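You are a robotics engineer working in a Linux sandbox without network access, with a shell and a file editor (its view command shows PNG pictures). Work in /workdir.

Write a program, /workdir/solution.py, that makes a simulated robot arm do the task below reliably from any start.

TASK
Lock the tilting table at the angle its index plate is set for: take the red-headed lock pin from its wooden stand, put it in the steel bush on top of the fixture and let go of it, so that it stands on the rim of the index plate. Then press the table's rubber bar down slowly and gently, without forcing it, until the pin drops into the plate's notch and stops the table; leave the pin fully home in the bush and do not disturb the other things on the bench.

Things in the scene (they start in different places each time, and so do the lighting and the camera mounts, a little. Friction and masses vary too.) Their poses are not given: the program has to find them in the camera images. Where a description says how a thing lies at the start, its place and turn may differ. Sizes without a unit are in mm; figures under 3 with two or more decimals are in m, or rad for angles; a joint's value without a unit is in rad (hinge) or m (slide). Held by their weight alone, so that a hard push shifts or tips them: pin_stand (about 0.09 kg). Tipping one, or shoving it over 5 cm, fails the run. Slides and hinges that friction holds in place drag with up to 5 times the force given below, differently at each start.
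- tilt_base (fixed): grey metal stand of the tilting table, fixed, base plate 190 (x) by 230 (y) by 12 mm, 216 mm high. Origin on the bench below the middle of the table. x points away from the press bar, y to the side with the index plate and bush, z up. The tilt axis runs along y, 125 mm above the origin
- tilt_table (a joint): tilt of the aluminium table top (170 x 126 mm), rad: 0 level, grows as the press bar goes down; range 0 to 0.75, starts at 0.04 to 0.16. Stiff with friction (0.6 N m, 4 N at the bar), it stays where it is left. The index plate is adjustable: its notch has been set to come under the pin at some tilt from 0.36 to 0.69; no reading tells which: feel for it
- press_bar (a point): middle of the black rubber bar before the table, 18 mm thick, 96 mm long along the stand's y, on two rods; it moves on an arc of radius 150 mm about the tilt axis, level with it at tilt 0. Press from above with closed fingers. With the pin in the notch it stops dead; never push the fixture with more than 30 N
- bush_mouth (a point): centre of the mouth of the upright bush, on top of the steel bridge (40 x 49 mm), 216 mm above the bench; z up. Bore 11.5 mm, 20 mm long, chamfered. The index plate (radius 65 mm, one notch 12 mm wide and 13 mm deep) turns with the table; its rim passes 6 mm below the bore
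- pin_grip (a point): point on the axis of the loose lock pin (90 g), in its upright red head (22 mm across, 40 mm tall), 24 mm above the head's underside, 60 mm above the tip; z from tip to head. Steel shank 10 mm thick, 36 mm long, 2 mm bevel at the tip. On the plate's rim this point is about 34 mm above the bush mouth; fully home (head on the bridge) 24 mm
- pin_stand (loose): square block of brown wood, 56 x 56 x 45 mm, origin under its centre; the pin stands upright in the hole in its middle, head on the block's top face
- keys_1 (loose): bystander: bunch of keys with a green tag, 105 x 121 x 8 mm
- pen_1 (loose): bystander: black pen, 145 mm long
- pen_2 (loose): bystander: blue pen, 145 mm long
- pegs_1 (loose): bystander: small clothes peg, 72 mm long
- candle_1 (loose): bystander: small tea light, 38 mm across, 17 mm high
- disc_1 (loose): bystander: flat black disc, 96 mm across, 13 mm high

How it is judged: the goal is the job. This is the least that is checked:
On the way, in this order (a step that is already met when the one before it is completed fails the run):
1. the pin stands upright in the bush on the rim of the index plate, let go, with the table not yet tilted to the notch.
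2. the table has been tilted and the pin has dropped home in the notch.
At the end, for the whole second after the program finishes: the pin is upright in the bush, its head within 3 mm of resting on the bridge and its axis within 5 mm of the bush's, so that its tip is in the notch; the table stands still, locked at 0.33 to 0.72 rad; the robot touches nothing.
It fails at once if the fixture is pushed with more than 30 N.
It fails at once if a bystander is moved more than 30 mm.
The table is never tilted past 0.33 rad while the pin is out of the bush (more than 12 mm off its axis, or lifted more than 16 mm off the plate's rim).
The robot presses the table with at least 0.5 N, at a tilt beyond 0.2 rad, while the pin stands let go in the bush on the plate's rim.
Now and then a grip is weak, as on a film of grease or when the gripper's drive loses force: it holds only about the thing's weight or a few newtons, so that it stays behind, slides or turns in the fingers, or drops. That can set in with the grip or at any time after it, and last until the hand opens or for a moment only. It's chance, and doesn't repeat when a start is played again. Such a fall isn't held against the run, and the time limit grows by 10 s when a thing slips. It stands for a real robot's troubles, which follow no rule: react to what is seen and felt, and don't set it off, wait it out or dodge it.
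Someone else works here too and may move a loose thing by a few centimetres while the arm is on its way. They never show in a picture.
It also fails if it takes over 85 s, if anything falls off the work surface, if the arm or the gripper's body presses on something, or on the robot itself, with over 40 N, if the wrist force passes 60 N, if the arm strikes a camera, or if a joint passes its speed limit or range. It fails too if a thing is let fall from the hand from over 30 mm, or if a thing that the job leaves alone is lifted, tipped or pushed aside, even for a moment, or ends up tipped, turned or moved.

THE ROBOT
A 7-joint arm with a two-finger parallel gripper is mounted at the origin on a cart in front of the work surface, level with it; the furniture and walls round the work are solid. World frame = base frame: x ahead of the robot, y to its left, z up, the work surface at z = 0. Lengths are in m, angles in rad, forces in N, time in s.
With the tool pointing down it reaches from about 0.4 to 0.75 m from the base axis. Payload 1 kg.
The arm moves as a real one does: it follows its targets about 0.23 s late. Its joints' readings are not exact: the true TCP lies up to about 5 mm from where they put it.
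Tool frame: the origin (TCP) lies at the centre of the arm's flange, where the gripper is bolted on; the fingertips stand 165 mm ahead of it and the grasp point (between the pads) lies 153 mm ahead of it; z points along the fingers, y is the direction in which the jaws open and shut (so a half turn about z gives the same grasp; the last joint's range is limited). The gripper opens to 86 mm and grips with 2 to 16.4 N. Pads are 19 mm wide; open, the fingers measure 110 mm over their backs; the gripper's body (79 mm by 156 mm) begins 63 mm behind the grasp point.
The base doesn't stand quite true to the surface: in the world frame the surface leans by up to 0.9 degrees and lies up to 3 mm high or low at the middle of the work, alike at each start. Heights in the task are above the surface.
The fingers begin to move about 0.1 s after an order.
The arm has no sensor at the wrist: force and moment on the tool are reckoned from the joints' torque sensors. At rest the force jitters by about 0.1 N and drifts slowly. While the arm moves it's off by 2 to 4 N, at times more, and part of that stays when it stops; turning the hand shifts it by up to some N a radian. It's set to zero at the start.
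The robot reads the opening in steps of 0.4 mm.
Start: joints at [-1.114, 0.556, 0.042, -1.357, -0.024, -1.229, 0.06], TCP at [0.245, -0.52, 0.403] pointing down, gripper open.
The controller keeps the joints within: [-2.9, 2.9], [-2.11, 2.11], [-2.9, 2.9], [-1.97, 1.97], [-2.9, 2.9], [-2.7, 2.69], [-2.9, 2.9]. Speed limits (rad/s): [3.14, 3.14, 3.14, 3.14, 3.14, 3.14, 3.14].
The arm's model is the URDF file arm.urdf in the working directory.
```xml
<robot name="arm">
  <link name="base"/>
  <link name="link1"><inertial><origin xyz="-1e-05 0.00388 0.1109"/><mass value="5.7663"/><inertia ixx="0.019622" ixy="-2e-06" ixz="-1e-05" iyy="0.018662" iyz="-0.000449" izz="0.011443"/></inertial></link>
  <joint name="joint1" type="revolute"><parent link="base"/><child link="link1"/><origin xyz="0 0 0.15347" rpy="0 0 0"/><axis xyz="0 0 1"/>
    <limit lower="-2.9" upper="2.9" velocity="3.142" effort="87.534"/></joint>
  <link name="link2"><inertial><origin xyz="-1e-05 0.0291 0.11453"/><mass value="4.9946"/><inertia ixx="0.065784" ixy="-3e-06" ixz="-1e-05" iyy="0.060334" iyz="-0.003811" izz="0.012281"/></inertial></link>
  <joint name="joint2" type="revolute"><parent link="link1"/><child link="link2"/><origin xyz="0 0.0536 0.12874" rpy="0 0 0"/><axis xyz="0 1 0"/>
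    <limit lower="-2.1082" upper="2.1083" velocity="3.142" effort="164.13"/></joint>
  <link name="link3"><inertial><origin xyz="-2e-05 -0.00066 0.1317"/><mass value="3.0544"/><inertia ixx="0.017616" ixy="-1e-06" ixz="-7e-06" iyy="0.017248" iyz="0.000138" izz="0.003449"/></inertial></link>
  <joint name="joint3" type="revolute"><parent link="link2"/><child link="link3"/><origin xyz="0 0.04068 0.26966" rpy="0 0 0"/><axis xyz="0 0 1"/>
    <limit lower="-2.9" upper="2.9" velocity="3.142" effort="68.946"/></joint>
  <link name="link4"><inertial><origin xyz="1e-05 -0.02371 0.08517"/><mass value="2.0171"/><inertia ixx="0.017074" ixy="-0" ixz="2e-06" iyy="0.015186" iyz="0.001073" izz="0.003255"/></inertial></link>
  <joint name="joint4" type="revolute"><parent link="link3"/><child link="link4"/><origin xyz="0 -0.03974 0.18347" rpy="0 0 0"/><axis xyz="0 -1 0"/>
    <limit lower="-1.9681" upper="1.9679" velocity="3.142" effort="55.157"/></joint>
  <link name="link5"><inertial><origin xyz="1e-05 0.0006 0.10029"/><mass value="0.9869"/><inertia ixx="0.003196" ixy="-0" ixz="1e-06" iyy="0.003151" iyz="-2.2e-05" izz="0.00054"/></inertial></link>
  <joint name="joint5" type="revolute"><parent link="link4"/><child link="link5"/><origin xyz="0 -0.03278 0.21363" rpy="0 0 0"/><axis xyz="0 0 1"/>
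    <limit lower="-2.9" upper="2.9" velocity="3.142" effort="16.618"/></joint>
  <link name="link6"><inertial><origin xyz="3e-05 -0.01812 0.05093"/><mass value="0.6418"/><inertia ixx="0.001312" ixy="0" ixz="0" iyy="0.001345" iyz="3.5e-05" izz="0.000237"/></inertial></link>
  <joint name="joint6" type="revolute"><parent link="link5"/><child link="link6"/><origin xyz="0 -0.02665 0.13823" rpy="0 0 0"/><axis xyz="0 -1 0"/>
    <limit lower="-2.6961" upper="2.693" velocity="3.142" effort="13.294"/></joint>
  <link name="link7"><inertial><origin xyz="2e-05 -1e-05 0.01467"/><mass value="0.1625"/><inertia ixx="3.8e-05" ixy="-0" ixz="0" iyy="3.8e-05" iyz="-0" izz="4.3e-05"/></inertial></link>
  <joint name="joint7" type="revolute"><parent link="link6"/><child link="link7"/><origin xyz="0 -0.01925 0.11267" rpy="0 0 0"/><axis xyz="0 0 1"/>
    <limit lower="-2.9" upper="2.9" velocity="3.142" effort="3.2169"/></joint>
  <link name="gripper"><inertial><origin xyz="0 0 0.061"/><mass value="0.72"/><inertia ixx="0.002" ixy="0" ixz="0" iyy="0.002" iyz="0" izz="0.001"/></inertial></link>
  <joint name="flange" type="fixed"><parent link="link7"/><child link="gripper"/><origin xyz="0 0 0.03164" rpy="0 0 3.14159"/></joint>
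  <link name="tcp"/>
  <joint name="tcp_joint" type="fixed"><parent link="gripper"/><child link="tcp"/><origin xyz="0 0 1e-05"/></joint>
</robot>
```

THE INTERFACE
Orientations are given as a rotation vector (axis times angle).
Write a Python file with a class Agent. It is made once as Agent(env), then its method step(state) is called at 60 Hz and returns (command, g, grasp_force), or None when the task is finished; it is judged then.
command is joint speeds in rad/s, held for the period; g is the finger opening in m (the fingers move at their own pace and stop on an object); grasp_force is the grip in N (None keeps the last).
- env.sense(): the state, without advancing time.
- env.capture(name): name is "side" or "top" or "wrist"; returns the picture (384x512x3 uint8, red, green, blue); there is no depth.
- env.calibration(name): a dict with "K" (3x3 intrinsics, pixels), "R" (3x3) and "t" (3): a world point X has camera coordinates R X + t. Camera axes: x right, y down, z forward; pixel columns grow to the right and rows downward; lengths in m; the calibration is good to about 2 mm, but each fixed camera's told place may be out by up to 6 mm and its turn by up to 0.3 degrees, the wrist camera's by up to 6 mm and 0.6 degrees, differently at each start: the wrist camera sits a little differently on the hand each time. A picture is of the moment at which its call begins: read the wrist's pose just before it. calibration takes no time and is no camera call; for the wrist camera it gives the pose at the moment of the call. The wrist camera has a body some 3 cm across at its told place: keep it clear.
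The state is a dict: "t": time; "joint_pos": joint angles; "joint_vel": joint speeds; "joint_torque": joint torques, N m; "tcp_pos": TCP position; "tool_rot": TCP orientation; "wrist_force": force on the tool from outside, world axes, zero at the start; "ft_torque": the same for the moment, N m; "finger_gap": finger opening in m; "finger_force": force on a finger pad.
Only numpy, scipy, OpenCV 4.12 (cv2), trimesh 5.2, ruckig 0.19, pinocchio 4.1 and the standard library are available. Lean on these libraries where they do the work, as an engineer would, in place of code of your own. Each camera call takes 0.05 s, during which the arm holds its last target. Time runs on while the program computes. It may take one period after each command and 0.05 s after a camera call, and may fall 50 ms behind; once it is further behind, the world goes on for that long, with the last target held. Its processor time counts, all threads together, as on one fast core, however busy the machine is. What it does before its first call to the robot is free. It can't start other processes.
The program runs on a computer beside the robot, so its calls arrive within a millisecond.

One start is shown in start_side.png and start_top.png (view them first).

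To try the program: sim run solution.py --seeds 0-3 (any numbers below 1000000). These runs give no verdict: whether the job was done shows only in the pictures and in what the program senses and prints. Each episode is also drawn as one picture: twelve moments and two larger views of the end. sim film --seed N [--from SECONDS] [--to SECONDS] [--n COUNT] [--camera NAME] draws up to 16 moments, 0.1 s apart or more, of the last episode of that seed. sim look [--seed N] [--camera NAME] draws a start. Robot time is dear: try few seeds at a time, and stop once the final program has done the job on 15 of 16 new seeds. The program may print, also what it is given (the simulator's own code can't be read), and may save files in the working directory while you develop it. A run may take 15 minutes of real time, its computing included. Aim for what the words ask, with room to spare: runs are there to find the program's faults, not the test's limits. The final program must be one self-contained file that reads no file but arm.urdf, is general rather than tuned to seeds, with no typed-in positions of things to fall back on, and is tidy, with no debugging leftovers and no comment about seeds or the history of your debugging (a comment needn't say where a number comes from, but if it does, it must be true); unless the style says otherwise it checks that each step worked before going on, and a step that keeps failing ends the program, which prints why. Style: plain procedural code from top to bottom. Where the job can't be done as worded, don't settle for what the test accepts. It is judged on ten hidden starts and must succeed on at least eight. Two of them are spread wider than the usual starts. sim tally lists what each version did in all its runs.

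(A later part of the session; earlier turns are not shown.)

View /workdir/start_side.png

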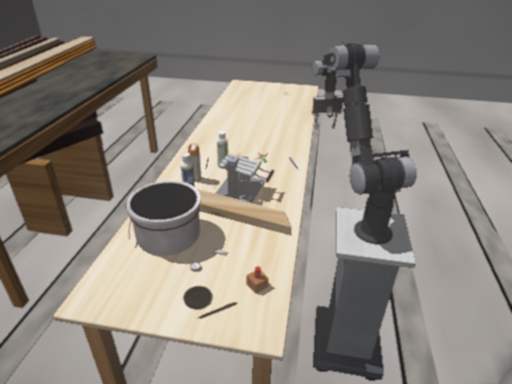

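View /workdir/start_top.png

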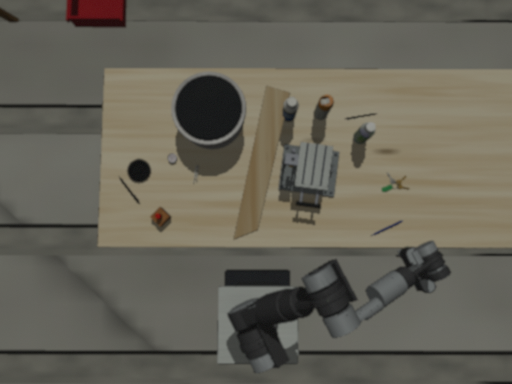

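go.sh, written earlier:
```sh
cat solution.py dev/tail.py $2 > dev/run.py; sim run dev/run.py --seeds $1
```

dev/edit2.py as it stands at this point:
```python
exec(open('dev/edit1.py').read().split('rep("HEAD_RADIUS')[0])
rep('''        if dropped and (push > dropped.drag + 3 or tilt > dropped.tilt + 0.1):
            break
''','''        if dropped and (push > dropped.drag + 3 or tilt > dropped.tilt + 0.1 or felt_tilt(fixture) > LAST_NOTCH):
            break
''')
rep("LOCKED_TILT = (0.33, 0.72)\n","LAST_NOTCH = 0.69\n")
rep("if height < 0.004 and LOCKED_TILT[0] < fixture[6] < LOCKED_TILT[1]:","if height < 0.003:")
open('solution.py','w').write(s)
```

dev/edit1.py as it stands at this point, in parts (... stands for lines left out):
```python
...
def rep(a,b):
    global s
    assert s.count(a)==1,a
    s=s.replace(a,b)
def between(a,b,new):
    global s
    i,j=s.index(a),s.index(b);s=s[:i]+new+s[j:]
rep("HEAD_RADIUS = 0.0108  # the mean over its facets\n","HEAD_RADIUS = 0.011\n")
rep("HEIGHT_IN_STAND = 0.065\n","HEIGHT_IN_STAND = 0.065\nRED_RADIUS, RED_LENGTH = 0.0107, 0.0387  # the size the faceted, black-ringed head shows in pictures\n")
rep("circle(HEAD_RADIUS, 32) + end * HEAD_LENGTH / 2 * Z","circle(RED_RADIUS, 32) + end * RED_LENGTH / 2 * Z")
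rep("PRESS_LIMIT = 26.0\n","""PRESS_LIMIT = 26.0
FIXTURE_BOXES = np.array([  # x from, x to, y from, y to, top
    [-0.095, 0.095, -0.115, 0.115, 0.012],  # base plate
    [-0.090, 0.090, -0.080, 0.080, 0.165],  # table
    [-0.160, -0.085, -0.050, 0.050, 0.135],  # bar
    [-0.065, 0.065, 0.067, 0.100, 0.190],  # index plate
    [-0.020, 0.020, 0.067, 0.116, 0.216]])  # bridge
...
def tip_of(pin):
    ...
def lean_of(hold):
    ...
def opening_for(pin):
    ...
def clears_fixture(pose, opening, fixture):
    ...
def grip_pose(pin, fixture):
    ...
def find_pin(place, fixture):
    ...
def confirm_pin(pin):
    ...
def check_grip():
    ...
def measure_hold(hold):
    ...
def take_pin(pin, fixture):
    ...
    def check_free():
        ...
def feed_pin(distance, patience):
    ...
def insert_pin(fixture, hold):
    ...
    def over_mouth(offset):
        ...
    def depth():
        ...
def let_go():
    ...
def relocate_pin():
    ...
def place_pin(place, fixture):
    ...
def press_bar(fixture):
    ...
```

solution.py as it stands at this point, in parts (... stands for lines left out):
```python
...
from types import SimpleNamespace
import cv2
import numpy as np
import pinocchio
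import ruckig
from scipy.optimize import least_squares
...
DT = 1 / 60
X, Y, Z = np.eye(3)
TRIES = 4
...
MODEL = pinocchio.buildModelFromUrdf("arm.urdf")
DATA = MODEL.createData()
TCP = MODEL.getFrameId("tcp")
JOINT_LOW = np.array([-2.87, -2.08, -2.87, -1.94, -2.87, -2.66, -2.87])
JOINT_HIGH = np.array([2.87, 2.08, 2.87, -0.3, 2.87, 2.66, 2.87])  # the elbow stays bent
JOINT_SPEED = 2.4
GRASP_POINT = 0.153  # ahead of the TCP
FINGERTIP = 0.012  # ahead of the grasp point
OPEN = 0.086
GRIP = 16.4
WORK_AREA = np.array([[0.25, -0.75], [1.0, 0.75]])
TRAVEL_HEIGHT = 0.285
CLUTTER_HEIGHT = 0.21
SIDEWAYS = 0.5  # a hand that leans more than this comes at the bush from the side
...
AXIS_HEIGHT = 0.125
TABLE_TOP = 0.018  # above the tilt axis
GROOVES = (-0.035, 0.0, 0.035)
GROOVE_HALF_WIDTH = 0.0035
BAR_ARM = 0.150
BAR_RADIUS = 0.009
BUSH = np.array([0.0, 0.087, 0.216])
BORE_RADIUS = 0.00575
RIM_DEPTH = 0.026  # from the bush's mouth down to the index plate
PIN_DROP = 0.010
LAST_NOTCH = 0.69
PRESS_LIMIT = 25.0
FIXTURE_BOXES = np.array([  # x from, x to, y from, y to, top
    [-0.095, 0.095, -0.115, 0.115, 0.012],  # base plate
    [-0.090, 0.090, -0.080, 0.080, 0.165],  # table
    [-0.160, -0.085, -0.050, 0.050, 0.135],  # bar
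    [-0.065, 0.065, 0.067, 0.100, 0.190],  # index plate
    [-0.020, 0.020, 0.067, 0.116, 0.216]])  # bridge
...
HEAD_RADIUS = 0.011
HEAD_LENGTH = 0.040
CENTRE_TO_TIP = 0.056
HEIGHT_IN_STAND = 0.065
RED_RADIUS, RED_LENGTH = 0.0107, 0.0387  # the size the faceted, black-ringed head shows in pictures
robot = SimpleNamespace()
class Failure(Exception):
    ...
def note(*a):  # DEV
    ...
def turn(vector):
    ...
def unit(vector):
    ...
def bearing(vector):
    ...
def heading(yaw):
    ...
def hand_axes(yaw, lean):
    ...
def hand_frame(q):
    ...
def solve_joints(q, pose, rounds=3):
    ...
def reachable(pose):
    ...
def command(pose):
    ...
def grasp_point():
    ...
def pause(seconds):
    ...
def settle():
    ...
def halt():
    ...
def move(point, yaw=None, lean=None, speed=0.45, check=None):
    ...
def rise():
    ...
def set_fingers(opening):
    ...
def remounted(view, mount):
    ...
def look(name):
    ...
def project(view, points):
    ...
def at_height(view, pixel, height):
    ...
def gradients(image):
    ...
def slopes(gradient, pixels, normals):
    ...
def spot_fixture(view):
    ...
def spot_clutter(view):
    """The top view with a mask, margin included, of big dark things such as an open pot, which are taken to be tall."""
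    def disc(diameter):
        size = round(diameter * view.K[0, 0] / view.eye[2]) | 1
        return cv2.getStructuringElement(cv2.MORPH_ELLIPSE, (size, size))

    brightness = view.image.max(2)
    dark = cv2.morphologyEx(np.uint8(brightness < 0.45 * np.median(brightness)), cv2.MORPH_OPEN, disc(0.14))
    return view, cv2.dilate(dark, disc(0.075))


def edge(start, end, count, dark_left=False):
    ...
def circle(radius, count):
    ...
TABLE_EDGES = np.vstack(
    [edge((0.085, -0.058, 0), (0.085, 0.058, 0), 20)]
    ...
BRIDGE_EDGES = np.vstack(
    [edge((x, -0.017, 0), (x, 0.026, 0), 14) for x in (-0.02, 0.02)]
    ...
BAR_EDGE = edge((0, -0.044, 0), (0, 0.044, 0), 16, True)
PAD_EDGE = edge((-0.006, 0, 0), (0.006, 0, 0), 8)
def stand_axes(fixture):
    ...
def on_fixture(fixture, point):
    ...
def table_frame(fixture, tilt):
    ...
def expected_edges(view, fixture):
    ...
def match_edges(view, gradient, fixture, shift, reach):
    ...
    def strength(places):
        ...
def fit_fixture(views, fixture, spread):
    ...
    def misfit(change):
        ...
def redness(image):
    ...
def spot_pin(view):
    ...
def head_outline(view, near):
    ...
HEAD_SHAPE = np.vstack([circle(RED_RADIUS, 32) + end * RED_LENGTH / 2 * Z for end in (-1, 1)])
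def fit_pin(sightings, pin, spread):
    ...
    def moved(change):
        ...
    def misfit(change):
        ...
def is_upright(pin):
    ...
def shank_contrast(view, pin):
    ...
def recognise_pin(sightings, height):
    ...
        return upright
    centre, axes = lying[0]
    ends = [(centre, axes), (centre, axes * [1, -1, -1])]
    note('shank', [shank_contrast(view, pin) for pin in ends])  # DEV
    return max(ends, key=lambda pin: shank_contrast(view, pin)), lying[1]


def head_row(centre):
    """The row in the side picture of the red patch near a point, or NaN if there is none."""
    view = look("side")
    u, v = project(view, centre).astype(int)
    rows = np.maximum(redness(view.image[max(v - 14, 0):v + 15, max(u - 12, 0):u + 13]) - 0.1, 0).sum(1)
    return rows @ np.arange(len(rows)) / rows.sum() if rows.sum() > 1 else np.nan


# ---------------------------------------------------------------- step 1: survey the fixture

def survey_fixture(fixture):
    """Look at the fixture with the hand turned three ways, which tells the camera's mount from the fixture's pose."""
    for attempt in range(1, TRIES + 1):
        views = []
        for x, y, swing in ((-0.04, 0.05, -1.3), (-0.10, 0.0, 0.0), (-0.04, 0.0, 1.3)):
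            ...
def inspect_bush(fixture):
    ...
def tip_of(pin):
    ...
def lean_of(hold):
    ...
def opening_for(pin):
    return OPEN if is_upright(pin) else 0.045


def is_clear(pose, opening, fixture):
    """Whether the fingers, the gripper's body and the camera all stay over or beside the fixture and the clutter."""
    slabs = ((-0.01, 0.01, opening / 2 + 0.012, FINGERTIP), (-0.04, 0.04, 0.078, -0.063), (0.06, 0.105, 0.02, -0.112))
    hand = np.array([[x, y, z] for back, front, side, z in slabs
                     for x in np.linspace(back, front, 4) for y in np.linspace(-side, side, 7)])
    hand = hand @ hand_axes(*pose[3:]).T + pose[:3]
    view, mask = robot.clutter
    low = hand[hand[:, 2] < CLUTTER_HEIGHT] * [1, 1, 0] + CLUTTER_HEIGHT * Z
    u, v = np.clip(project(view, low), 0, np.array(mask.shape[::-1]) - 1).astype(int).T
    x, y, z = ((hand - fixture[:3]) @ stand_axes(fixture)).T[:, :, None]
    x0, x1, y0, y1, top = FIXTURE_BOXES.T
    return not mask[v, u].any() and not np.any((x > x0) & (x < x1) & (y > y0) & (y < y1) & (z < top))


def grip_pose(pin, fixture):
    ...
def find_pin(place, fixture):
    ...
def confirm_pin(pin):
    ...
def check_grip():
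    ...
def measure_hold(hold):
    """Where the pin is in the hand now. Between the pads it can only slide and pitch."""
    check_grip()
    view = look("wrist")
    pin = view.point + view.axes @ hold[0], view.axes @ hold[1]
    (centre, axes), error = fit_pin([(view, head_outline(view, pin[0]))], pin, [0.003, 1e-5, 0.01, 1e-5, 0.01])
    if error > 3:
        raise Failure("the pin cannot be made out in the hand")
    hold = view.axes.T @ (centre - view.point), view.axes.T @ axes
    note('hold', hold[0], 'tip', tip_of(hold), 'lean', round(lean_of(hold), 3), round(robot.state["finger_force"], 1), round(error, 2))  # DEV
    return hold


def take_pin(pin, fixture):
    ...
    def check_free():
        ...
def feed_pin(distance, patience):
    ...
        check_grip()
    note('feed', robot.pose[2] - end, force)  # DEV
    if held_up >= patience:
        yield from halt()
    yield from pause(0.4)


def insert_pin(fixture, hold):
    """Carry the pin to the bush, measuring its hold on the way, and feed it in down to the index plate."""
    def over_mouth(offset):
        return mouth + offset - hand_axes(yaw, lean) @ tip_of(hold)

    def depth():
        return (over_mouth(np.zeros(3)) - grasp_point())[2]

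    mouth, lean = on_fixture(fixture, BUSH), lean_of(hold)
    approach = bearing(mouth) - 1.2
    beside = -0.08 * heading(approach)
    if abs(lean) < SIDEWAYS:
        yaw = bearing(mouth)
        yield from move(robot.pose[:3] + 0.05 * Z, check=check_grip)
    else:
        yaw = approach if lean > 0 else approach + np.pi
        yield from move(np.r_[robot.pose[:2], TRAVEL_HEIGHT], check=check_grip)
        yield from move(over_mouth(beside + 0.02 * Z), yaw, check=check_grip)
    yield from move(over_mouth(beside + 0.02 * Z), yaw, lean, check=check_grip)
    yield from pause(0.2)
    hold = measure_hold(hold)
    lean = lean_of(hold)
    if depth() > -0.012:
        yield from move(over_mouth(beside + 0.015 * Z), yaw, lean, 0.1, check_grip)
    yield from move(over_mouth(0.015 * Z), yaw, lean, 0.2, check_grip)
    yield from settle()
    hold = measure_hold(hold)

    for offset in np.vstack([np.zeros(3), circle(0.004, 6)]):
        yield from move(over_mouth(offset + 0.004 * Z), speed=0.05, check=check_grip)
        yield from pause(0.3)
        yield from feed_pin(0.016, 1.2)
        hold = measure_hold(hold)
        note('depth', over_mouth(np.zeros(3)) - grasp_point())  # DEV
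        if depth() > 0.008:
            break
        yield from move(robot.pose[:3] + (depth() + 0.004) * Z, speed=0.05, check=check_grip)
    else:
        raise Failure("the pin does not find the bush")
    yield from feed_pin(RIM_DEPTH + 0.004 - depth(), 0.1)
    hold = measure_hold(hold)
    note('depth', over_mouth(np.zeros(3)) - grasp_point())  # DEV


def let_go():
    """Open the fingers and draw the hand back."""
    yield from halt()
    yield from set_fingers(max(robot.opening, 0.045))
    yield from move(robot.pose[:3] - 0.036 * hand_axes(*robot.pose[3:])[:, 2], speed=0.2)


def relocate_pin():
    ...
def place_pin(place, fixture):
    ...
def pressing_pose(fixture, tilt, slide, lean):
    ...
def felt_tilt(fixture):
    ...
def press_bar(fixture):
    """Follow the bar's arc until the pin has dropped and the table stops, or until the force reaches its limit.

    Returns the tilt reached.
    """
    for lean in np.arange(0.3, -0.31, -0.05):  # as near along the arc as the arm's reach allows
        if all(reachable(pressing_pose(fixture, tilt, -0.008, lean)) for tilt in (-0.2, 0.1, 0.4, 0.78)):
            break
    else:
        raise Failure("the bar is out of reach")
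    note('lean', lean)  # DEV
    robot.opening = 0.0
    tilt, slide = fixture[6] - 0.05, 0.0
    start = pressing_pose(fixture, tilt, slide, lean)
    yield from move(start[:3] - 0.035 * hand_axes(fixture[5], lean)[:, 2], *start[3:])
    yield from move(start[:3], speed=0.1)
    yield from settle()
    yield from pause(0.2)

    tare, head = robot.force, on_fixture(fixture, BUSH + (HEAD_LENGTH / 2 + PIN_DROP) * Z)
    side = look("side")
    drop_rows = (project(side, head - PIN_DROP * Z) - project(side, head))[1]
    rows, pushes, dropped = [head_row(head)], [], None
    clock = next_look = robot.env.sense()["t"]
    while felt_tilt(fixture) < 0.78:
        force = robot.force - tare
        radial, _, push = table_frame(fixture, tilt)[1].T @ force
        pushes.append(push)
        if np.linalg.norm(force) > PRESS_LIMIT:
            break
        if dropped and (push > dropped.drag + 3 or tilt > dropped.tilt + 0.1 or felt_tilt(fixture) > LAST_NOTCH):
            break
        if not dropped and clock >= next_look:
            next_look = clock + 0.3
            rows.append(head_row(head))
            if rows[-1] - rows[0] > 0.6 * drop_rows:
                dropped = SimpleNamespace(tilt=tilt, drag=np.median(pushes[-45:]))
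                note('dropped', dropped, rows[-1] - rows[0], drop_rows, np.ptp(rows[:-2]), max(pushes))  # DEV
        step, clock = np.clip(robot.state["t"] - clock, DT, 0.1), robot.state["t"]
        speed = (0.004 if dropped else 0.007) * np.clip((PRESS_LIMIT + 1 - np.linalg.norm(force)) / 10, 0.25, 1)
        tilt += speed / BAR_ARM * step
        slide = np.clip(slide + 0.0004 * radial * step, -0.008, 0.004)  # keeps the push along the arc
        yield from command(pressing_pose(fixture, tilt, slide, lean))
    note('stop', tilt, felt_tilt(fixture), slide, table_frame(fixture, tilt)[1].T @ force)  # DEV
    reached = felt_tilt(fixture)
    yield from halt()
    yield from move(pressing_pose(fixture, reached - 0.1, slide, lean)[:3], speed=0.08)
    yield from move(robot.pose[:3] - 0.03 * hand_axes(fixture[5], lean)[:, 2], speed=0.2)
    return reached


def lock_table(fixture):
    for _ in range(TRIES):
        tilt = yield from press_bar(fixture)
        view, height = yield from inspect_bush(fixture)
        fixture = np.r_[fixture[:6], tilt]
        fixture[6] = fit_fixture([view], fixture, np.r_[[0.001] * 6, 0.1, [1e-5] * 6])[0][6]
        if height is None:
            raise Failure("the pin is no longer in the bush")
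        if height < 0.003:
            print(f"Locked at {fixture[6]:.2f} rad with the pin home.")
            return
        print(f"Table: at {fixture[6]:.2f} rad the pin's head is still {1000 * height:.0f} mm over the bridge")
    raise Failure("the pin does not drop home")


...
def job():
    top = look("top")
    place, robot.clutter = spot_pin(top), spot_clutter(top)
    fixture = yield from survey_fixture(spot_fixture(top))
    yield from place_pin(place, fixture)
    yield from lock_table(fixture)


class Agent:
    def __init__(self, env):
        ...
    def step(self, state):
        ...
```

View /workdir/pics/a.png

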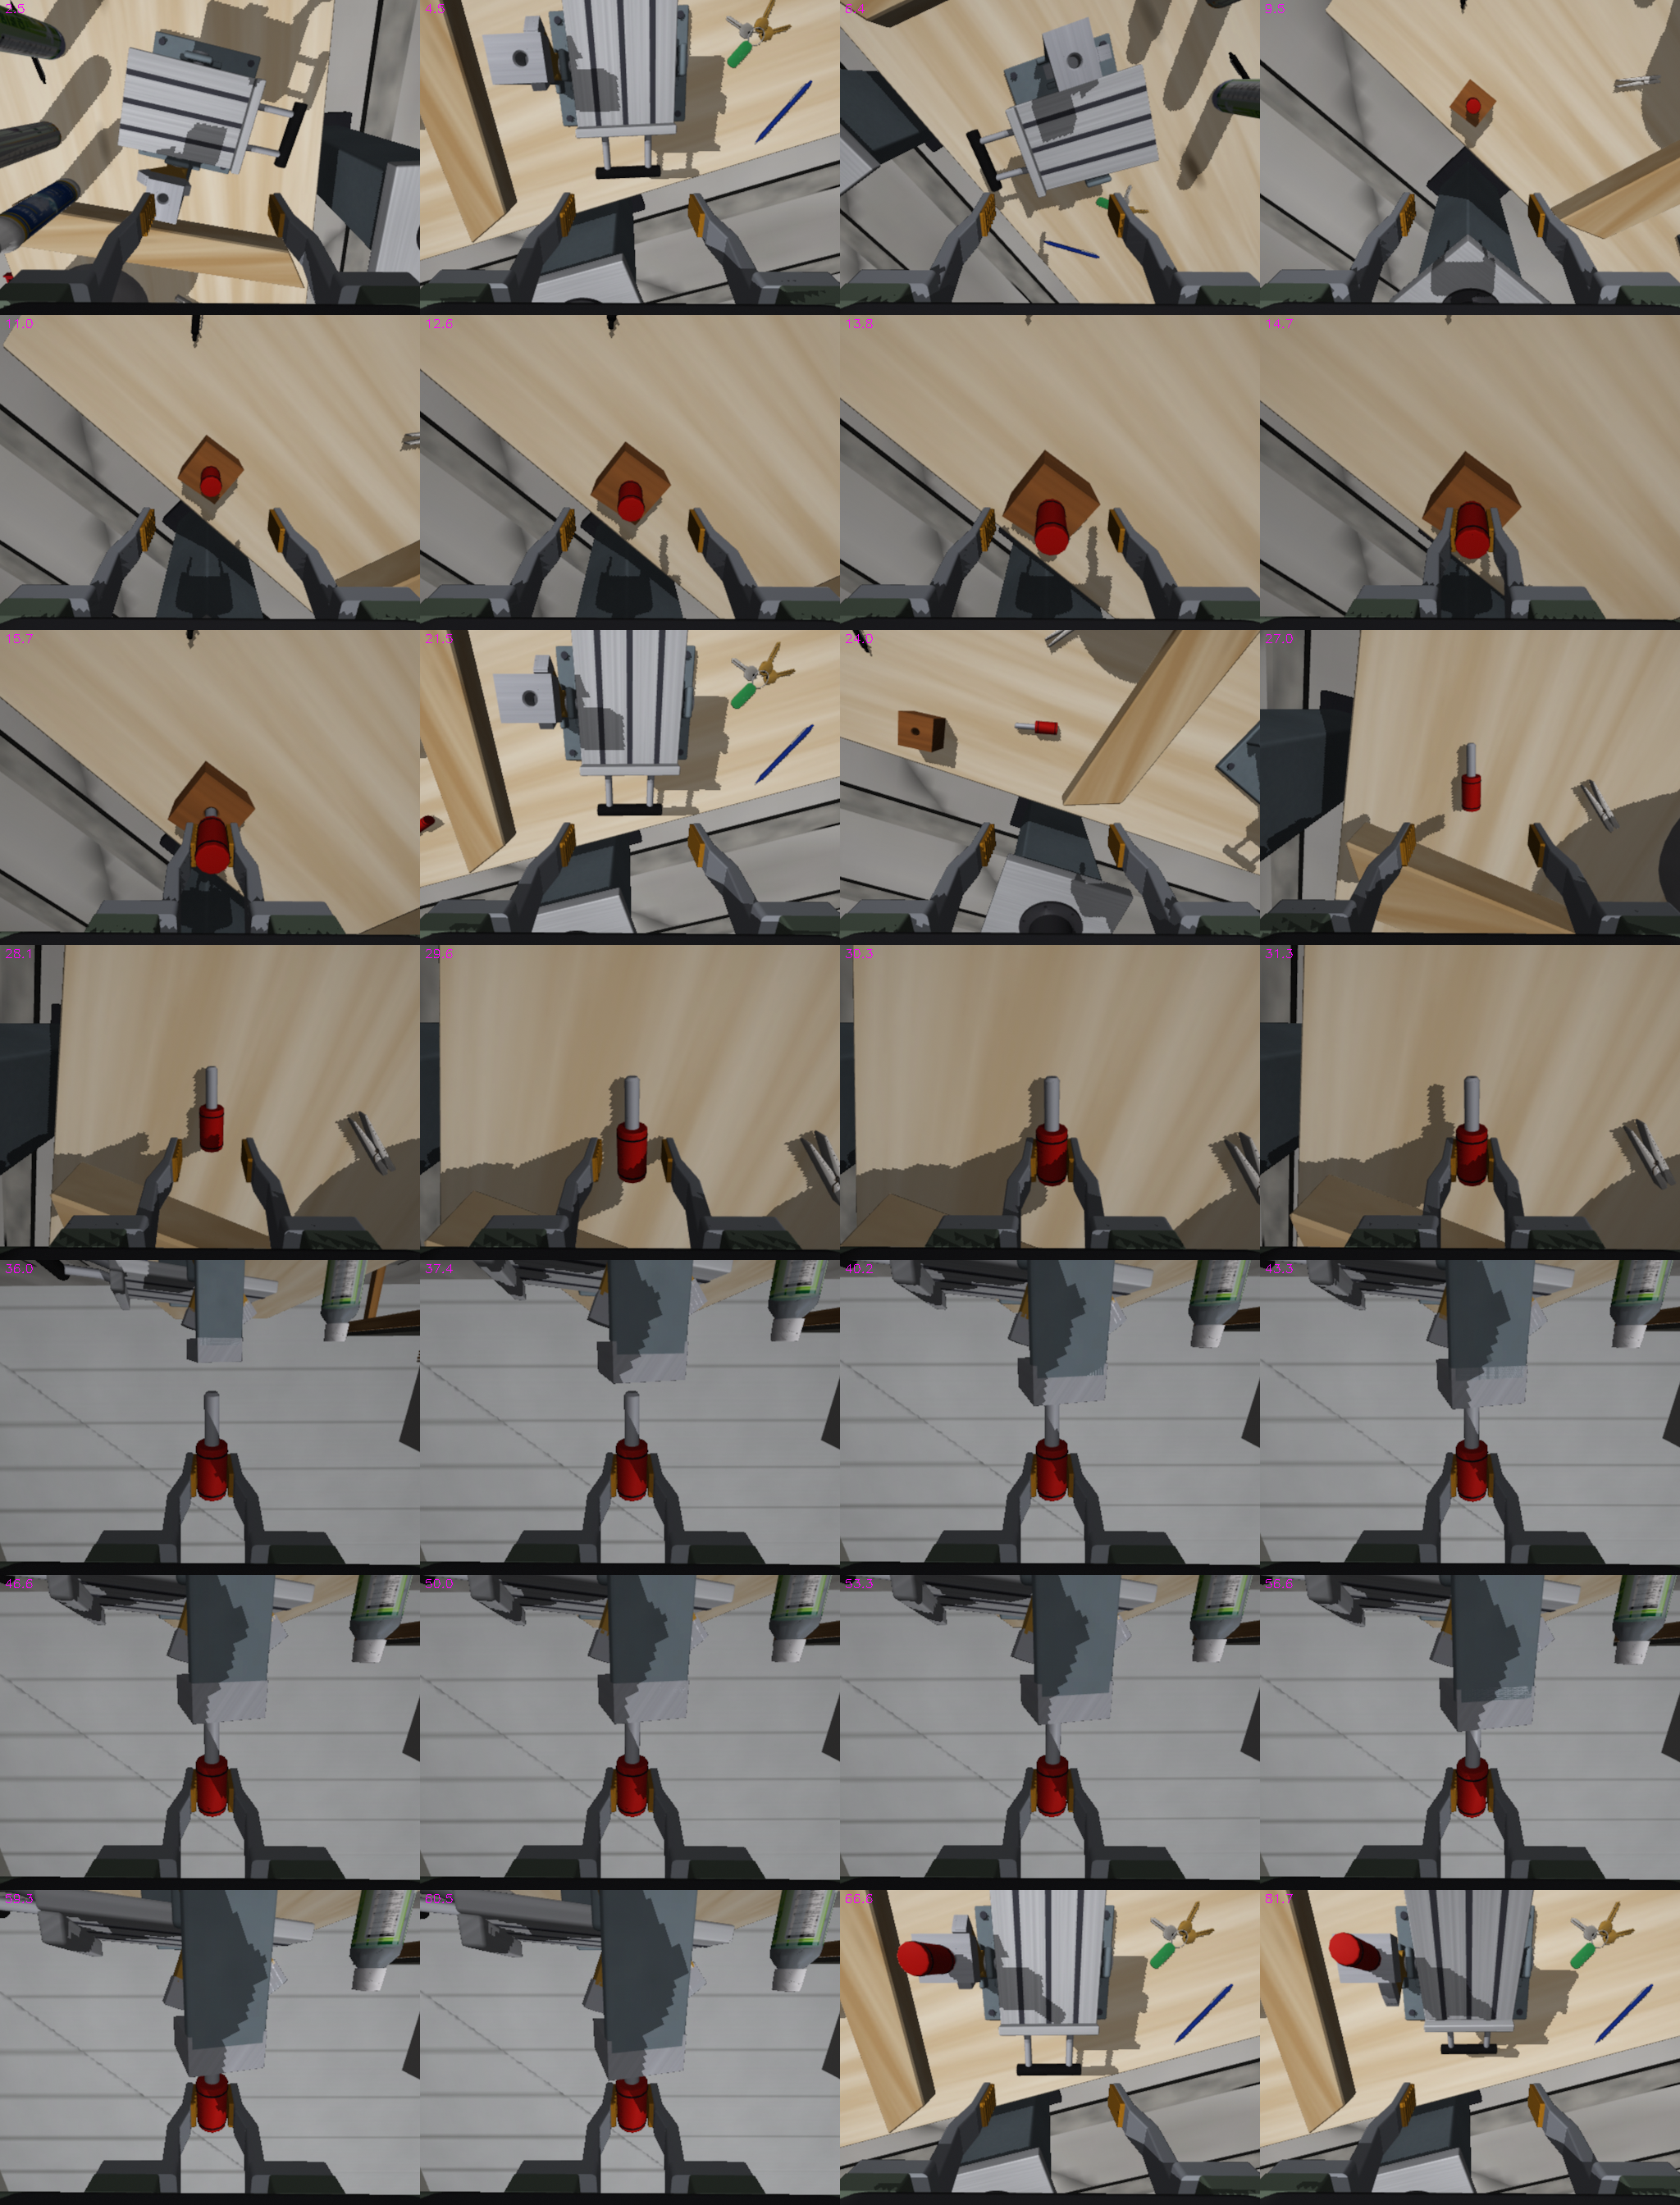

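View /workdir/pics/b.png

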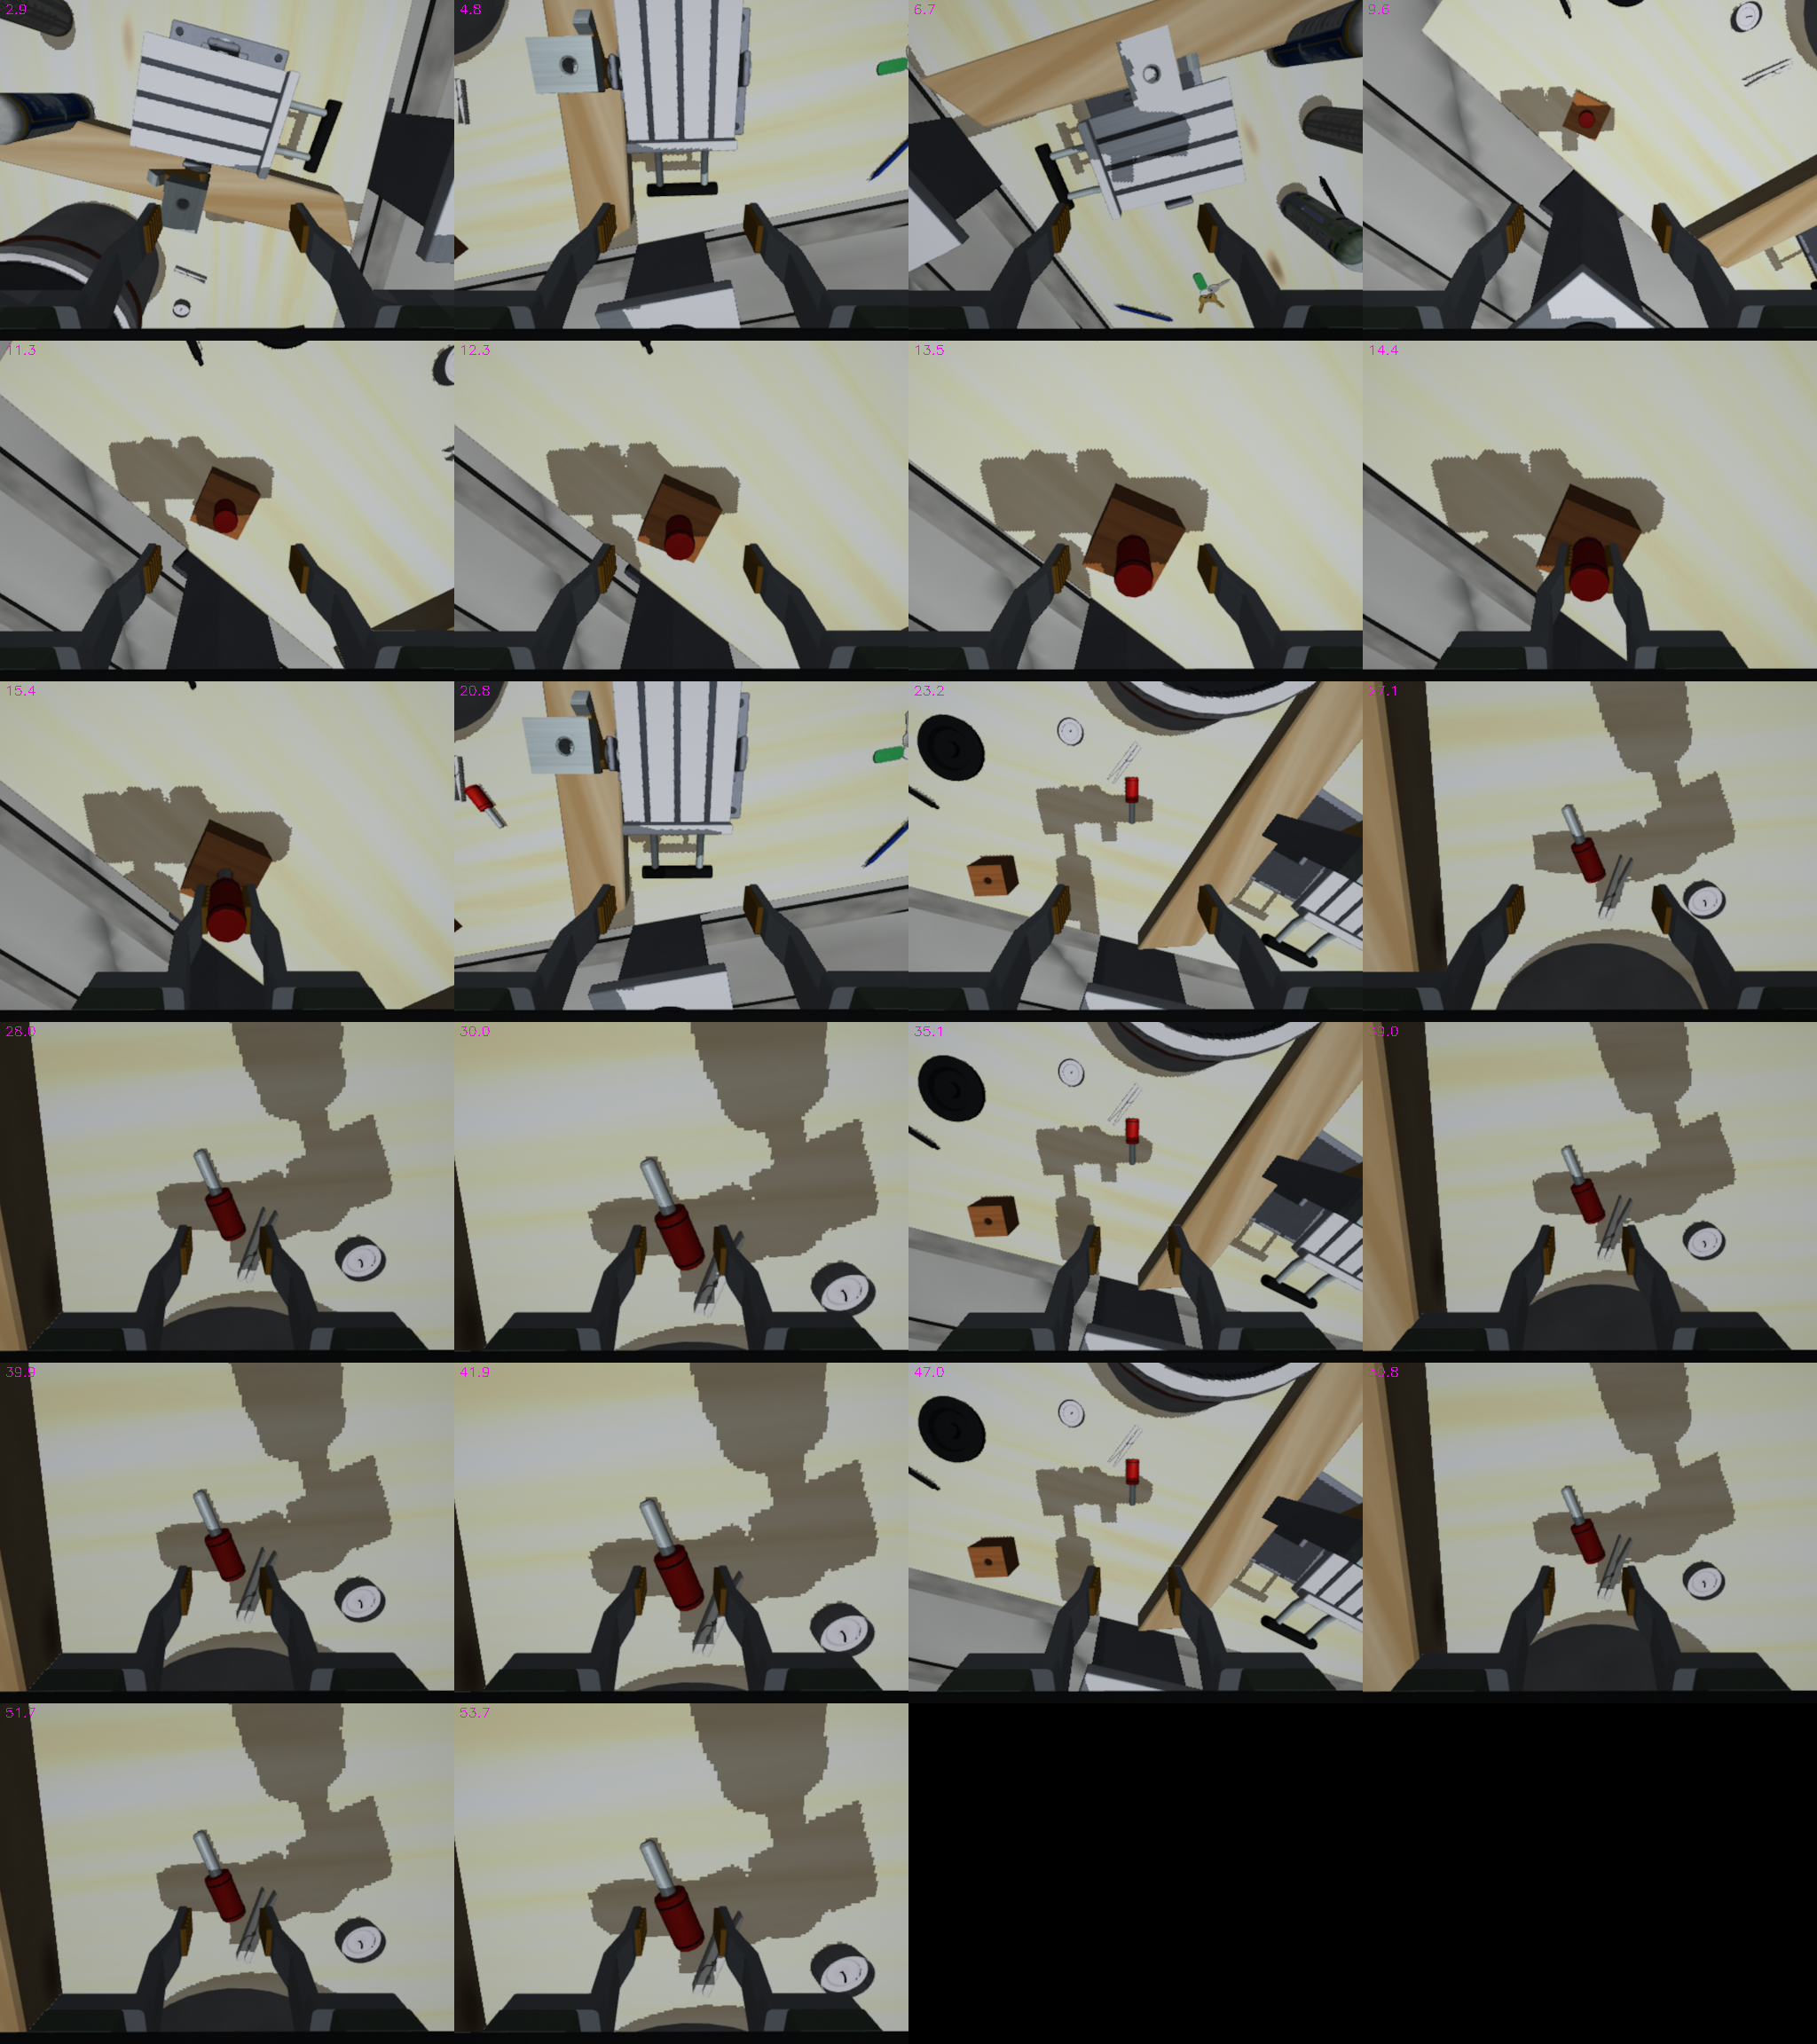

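```bash
cd /workdir; cat > dev/t10.py <<'E'
import sys,glob,pickle
sys.path.insert(0,'.')
import solution as S,numpy as np,cv2
from types import SimpleNamespace as N
np.set_printoptions(precision=4,suppress=True,linewidth=200)
S.note=lambda *a:print(*a)
ims=[]
for k in range(1,13):
    L,P=pickle.load(open(glob.glob(f'data/r_{k}_*')[0],'rb'))
    top=N(**P[0][2]);W=[N(**v) for n,t,v in P if n=='wrist']
    S.note=lambda *a:None
    f,m=S.fit_fixture(W[:3],S.spot_fixture(top),np.array([0.02, 0.02, 0.005, 0.01, 0.01, 0.05, 0.05] + [0.004] * 3 + [0.007] * 3))
    S.note=lambda *a:print(a[1][:2]-f[:2],*a[2:])
    try: g,_=S.fit_fixture([top],f,np.r_[.02,.02,[1e-5]*11])
    except S.Failure: g=f
    p=S.project(top,S.on_fixture(g,S.BUSH));c=np.int32(p)
    im=cv2.resize(top.image[c[1]-15:c[1]+15,c[0]-15:c[0]+15],None,fx=10,fy=10,interpolation=cv2.INTER_CUBIC)
    cv2.circle(im,tuple(np.int32((p-c+15.5)*10)),2,(255,0,0),-1);ims.append(im)
cv2.imwrite('pics/a.png',np.vstack([np.hstack(ims[:6]),np.hstack(ims[6:])])[:,:,::-1])
E
OMP_NUM_THREADS=1 python3 dev/t10.py
```

View /workdir/pics/a.png

```text
[-0.0067 -0.0033] 216.0 0.32341199736741905
[ 0.0006 -0.0113] 239.0 0.31893789821147417
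[ 0.0062 -0.0031] 244.0 0.3127770327924374
[ 0.0001 -0.0054] 215.0 0.3662619479695015
[ 0.0034 -0.0078] 208.0 0.31543988278199175
[ 0.0065 -0.0038] 224.0 0.3944301031905673
[ 0.0082 -0.0025] 221.0 0.3132766693191033
[ 0.0012 -0.0068] 221.0 0.31045292322802265
[ 0.0001 -0.0005] 231.0 0.3012878492092465
[-0.0089 -0.0052] 195.0 0.28583971267610275
[0.0033 0.0004] 219.0 0.34109802880181916
[-0.0089 -0.0053] 195.0 0.2888207864893977
```

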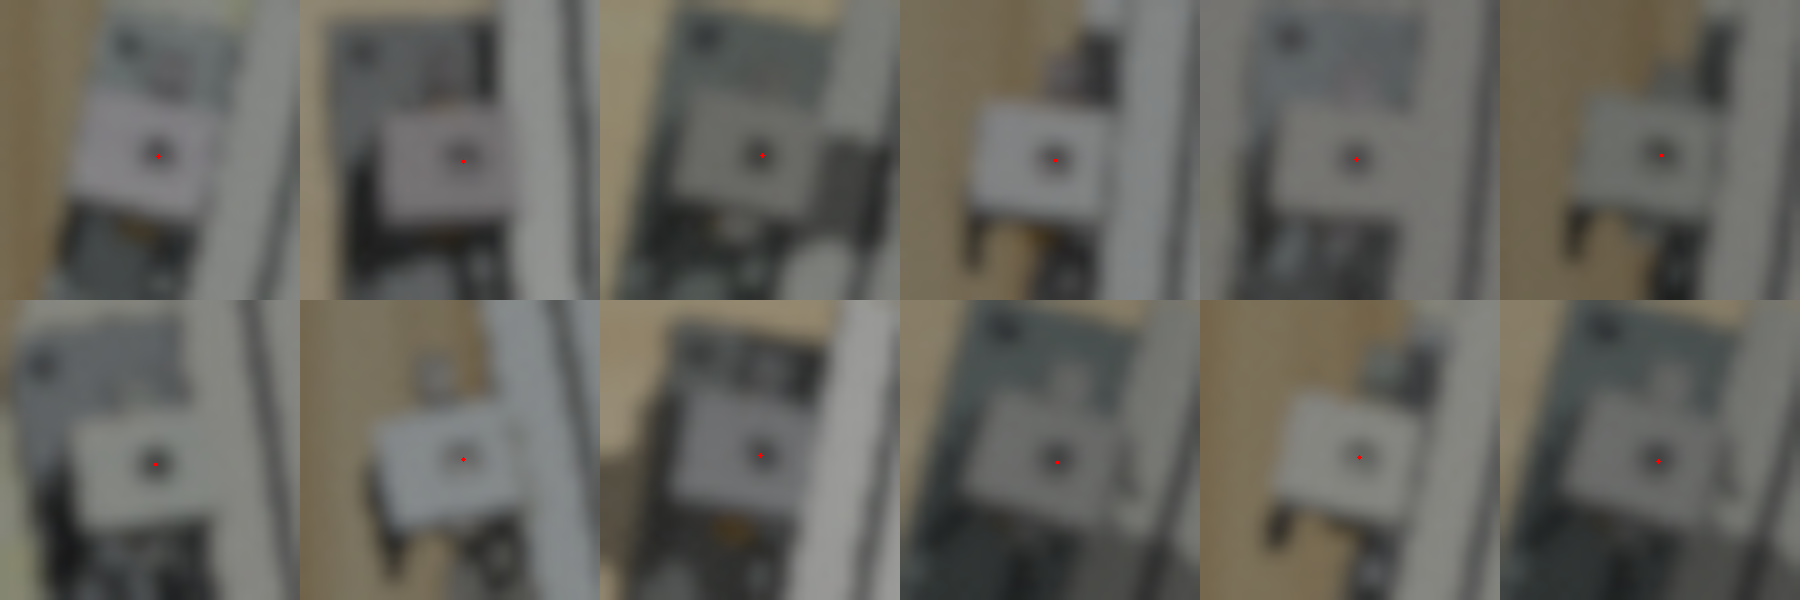

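```bash
cd /workdir; cat > dev/edit4.py <<'E'
exec(open('dev/edit1.py').read().split('rep("HEAD_RADIUS')[0])
between("def head_row","# ---------------------------------------------------------------- step 1",'''def red_centre(view, near):
    """The pixel at the middle of the red patch near a point in a fixed camera's picture; NaN if there is none."""
    u, v = np.maximum(project(view, near).astype(int) - 13, 0)
    moments = cv2.moments(np.maximum(redness(view.image[v:v + 27, u:u + 27]) - 0.1, 0))
    if moments["m00"] < 1:
        return np.full(2, np.nan)
    return np.array([u + moments["m10"] / moments["m00"], v + moments["m01"] / moments["m00"]])


''')
rep('''    """The top view with a mask, margin included, of big dark things such as an open pot, which are taken to be tall."""''',
'''    """A mask of the top picture's big dark things, such as an open pot, with a margin. They are taken to be tall."""''')
rep("return view, cv2.dilate","return cv2.dilate")
rep("    view, mask = robot.clutter\n","")
rep("np.clip(project(view, low), 0, np.array(mask.shape[::-1]) - 1)","np.clip(project(robot.top, low), 0, np.array(robot.clutter.shape[::-1]) - 1)")
rep("not mask[v, u].any()","not robot.clutter[v, u].any()")
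rep('''    top = look("top")
    place, robot.clutter = spot_pin(top), spot_clutter(top)
    fixture = yield from survey_fixture(spot_fixture(top))
''','''    robot.top = look("top")
    robot.clutter = spot_clutter(robot.top)
    place = spot_pin(robot.top)
    fixture = yield from survey_fixture(spot_fixture(robot.top))
''')
rep("return OPEN if is_upright(pin) else 0.045","return OPEN if is_upright(pin) else 0.038")
rep("max(robot.opening, 0.045)","max(robot.opening, 0.04)")
between("def insert_pin","def let_go",'''def reading_error(fixture, hold):
    """How far, in plan, the top camera sees the held pin from where the joint readings put it, next to the fixture."""
    shift = fit_fixture([robot.top], fixture, np.r_[0.02, 0.02, [FIXED] * 11])[0][:3] - fixture[:3]
    view = look("top")
    head = view.point + view.axes @ hold[0] + shift + 0.008 * Z  # the head's upper part shows best
    error = at_height(view, red_centre(view, head), head[2]) - head
    note('reading error', error)  # DEV
    return error if np.linalg.norm(error) < 0.015 else np.zeros(3)


def insert_pin(fixture, first_hold):
    """Carry the pin to the bush, measuring its hold on the way, and feed it in down to the index plate."""
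    def over_mouth(offset):
        return mouth + offset - hand_axes(yaw, lean) @ tip_of(hold)

    def depth():
        return (over_mouth(np.zeros(3)) - grasp_point())[2]

    mouth, hold, lean = on_fixture(fixture, BUSH), first_hold, lean_of(first_hold)
    approach = bearing(mouth) - 1.2
    beside = -0.08 * heading(approach)
    if abs(lean) < SIDEWAYS:
        yaw = bearing(mouth)
        yield from move(robot.pose[:3] + 0.05 * Z, check=check_grip)
    else:
        yaw = approach if lean > 0 else approach + np.pi
        yield from move(np.r_[robot.pose[:2], TRAVEL_HEIGHT], check=check_grip)
        yield from move(over_mouth(beside + 0.02 * Z), yaw, check=check_grip)
    yield from move(over_mouth(beside + 0.02 * Z), yaw, lean, check=check_grip)
    yield from pause(0.2)
    hold = measure_hold(first_hold)
    lean = lean_of(hold)
    if depth() > -0.012:
        yield from move(over_mouth(beside + 0.015 * Z), yaw, lean, 0.1, check_grip)
    yield from move(over_mouth(0.015 * Z), yaw, lean, 0.2, check_grip)
    yield from settle()
    hold, clearance = measure_hold(first_hold), 0.005
    if abs(lean) > SIDEWAYS:  # the readings err differently here than they did in the survey
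        mouth, clearance = mouth - reading_error(fixture, hold), 0.012

    for offset in np.vstack([np.zeros(3), circle(0.004, 6)]):
        yield from move(over_mouth(offset + clearance * Z), speed=0.05, check=check_grip)
        yield from pause(0.3)
        yield from feed_pin(clearance + 0.012, 1.0)
        hold = measure_hold(first_hold)
        note('depth', over_mouth(np.zeros(3)) - grasp_point())  # DEV
        if depth() > 0.008:
            break
        mouth, clearance = mouth - min(depth(), 0) * Z, 0.005
        yield from move(robot.pose[:3] + (depth() + clearance) * Z, speed=0.05, check=check_grip)
    else:
        raise Failure("the pin does not find the bush")
    yield from feed_pin(RIM_DEPTH + 0.004 - depth(), 0.1)


''')
rep("[0.003, 1e-5, 0.01, 1e-5, 0.01]","[0.003, FIXED, 0.01, FIXED, 0.01]")
rep("[1e-5] * 6","[FIXED] * 6")
rep("TRIES = 4\n","TRIES = 4\nFIXED = 1e-5  # the spread of a value that a fit is to leave alone\n")
rep('''    rows, pushes, dropped = [head_row(head)], [], None
''','''    first_row, pushes, dropped = red_centre(side, head)[1], [], None
''')
rep('''            rows.append(head_row(head))
            if rows[-1] - rows[0] > 0.6 * drop_rows:
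''','''            if red_centre(look("side"), head)[1] - first_row > 0.6 * drop_rows:
''')
rep("note('dropped', dropped, rows[-1] - rows[0], drop_rows, np.ptp(rows[:-2]), max(pushes))","note('dropped', tilt, dropped.drag, max(pushes))")
open('solution.py','w').write(s)
E
python3 dev/edit4.py
for p in "11 1.3" "13 1.1" "14 1.9" "15 2.6"; do set -- $p; (echo "DELAY=$2"; cat dev/drop.py) > dev/d.py; sh dev/go.sh $1 dev/d.py | grep -v " head "; done
```

```text
seed 11: ran (65.22 s, 0.75 s of it while the program computed)
  peaks (forces smoothed over 0.04 s; joint_speed as a share of its limit): {'wrist_N': 10.54, 'joint_speed': 0.58}
  printed:
    0.0 spot pin 0.5503219366073608 (164, 232)
    0.0 spot [ 4.6579  0.54   -0.304  -0.3142]
    6.4 fit [ 0.5498 -0.2953 -0.0037  0.0197  0.0121 -0.2776  0.0764  0.0033  0.0002 -0.0002 -0.0041  0.009  -0.0014] 205.66666666666666 0.19540988782184882
    14.7 hold [ 0.0018  0.     -0.001 ] tip [0.0008 0.     0.055 ] lean 0.017 16.4 0.48
    15.7 hold [ 0.0018  0.     -0.001 ] tip [0.001 0.    0.055] lean 0.013 16.4 0.43
    21.5 spot pin 0.5220997333526611 (219, 213)
    24.0 shank [np.float32(0.5464239), np.float32(0.08855799)]
    27.0 shank [np.float32(0.6318285), np.float32(0.06917412)]
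    30.1 hold [0.0002 0.     0.0053] tip [0.0562 0.     0.0062] lean -1.555 16.4 0.55
    31.1 hold [0.0003 0.     0.0052] tip [0.0563 0.     0.0059] lean -1.559 16.4 0.7
    35.8 hold [-0.0001  0.      0.0058] tip [0.0559 0.     0.0063] lean -1.562 16.4 0.7
    37.1 hold [-0.0001  0.      0.0058] tip [0.0559 0.     0.0063] lean -1.562 16.4 0.69
    37.1 fit [ 0.5409 -0.3005 -0.0037  0.0197  0.0121 -0.2776  0.0764  0.     -0.      0.     -0.      0.      0.    ] 195.0 0.2888207864893977
    37.1 reading error [-0.0008  0.0037  0.    ]
    40.3 feed -8.291232410945204e-05 [ 0.3897 -0.5712  1.2791]
    40.7 hold [-0.      0.      0.0057] tip [0.056  0.     0.0062] lean -1.561 16.4 0.62
    40.7 depth [0.     0.0002 0.0118]
    42.1 feed 0.003789907247697122 [-0.0903  0.2555  5.3458]
    48.7 height [-0.0007  0.0003  0.0104]
    48.7 lean 0.050000000000000044
    58.6 dropped 0.39309236198556274 5.695599183380991 9.507621030604833
    60.7 stop 0.447830139763343 0.43540667188035287 -0.00039798715358887717 [ 2.0942 -0.2942  8.7752]
    63.7 height [ 0.0019 -0.      0.001 ]
    63.7 fit [ 0.5496 -0.2951 -0.0039  0.0196  0.012  -0.2774  0.4561  0.      0.     -0.      0.     -0.      0.    ] 182.0 0.11844069544195479
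    Locked at 0.46 rad with the pin home.
    saved /workdir/data/r_14_1923.pkl
seed 11 drawn, picture: /workdir/pics/film_23_11.png
1 run
seed 13: ran (23.29 s, 0.46 s of it while the program computed)
  peaks (forces smoothed over 0.04 s; joint_speed as a share of its limit): {'wrist_N': 2.59, 'joint_speed': 0.57}
  printed:
    0.0 spot pin 0.4191373288631439 (207, 176)
    0.0 spot [ 4.9153  0.652  -0.144  -0.1571]
    6.8 fit [ 0.6445 -0.1406 -0.0023  0.0166  0.0195 -0.1384  0.0747  0.0001 -0.0016  0.005   0.0052  0.0057 -0.002 ] 216.0 0.11343278280654986
    14.3 hold [ 0.0016  0.     -0.0009] tip [0.0002 0.     0.055 ] lean 0.025 16.4 0.5
    15.2 hold [ 0.0017  0.     -0.0011] tip [0.0003 0.     0.0549] lean 0.026 16.4 0.51
    20.0 height [-0.0005  0.0136  0.0037]
    20.0 spot pin 0.40637943148612976 (235, 136)
    Stopped: the pin is not to be seen in the wrist picture
    saved /workdir/data/r_15_1949.pkl
seed 13 drawn, picture: /workdir/pics/film_24_13.png
1 run
seed 14: ran (24.94 s, 0.44 s of it while the program computed)
  peaks (forces smoothed over 0.04 s; joint_speed as a share of its limit): {'wrist_N': 2.06, 'joint_speed': 0.59}
  printed:
    0.0 spot pin 0.6182156801223755 (148, 218)
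    0.0 spot [ 5.2311  0.644  -0.196   0.2094]
    6.6 fit [ 0.6444 -0.1954 -0.0027  0.0136  0.0099  0.2203  0.1226  0.0021 -0.0013  0.003   0.001  -0.0032 -0.0052] 209.33333333333334 0.10694660378302548
    14.3 hold [ 0.0014  0.     -0.0007] tip [0.     0.     0.0552] lean 0.025 16.4 0.38
    15.2 hold [ 0.0013  0.     -0.0006] tip [0.     0.     0.0554] lean 0.022 16.4 0.42
    20.9 spot pin 0.5588650703430176 (221, 162)
    23.6 shank [np.float32(0.35705388), np.float32(0.003653941)]
    Stopped: there is no room to grip the pin where it is
    saved /workdir/data/r_16_1972.pkl
seed 14 drawn, picture: /workdir/pics/film_25_14.png
1 run
seed 15: ran (25.18 s, 0.43 s of it while the program computed)
  peaks (forces smoothed over 0.04 s; joint_speed as a share of its limit): {'wrist_N': 2.21, 'joint_speed': 0.57}
  printed:
    0.0 spot pin 0.38057348132133484 (201, 207)
    0.0 spot [ 4.2136  0.632  -0.148  -0.2618]
    6.8 fit [ 0.6309 -0.1446 -0.0021  0.0181  0.0185 -0.2673  0.1347 -0.0032  0.0053  0.0047 -0.011  -0.004  -0.0034] 198.33333333333334 0.11554298703091392
    14.4 hold [-0.0003  0.      0.0013] tip [-0.0009  0.      0.0573] lean 0.011 16.4 0.45
    15.4 hold [-0.0005  0.      0.0016] tip [-0.0008  0.      0.0576] lean 0.006 16.4 0.36
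    17.6 hold [-0.0008  0.      0.0022] tip [-0.0011  0.      0.0582] lean 0.005 16.4 0.37
    22.2 spot pin 0.4272966682910919 (271, 140)
    23.8 shank [np.float32(0.0065832436), np.float32(0.71544516)]
    Stopped: there is no room to grip the pin where it is
    saved /workdir/data/r_17_1995.pkl
seed 15 drawn, picture: /workdir/pics/film_26_15.png
1 run
```

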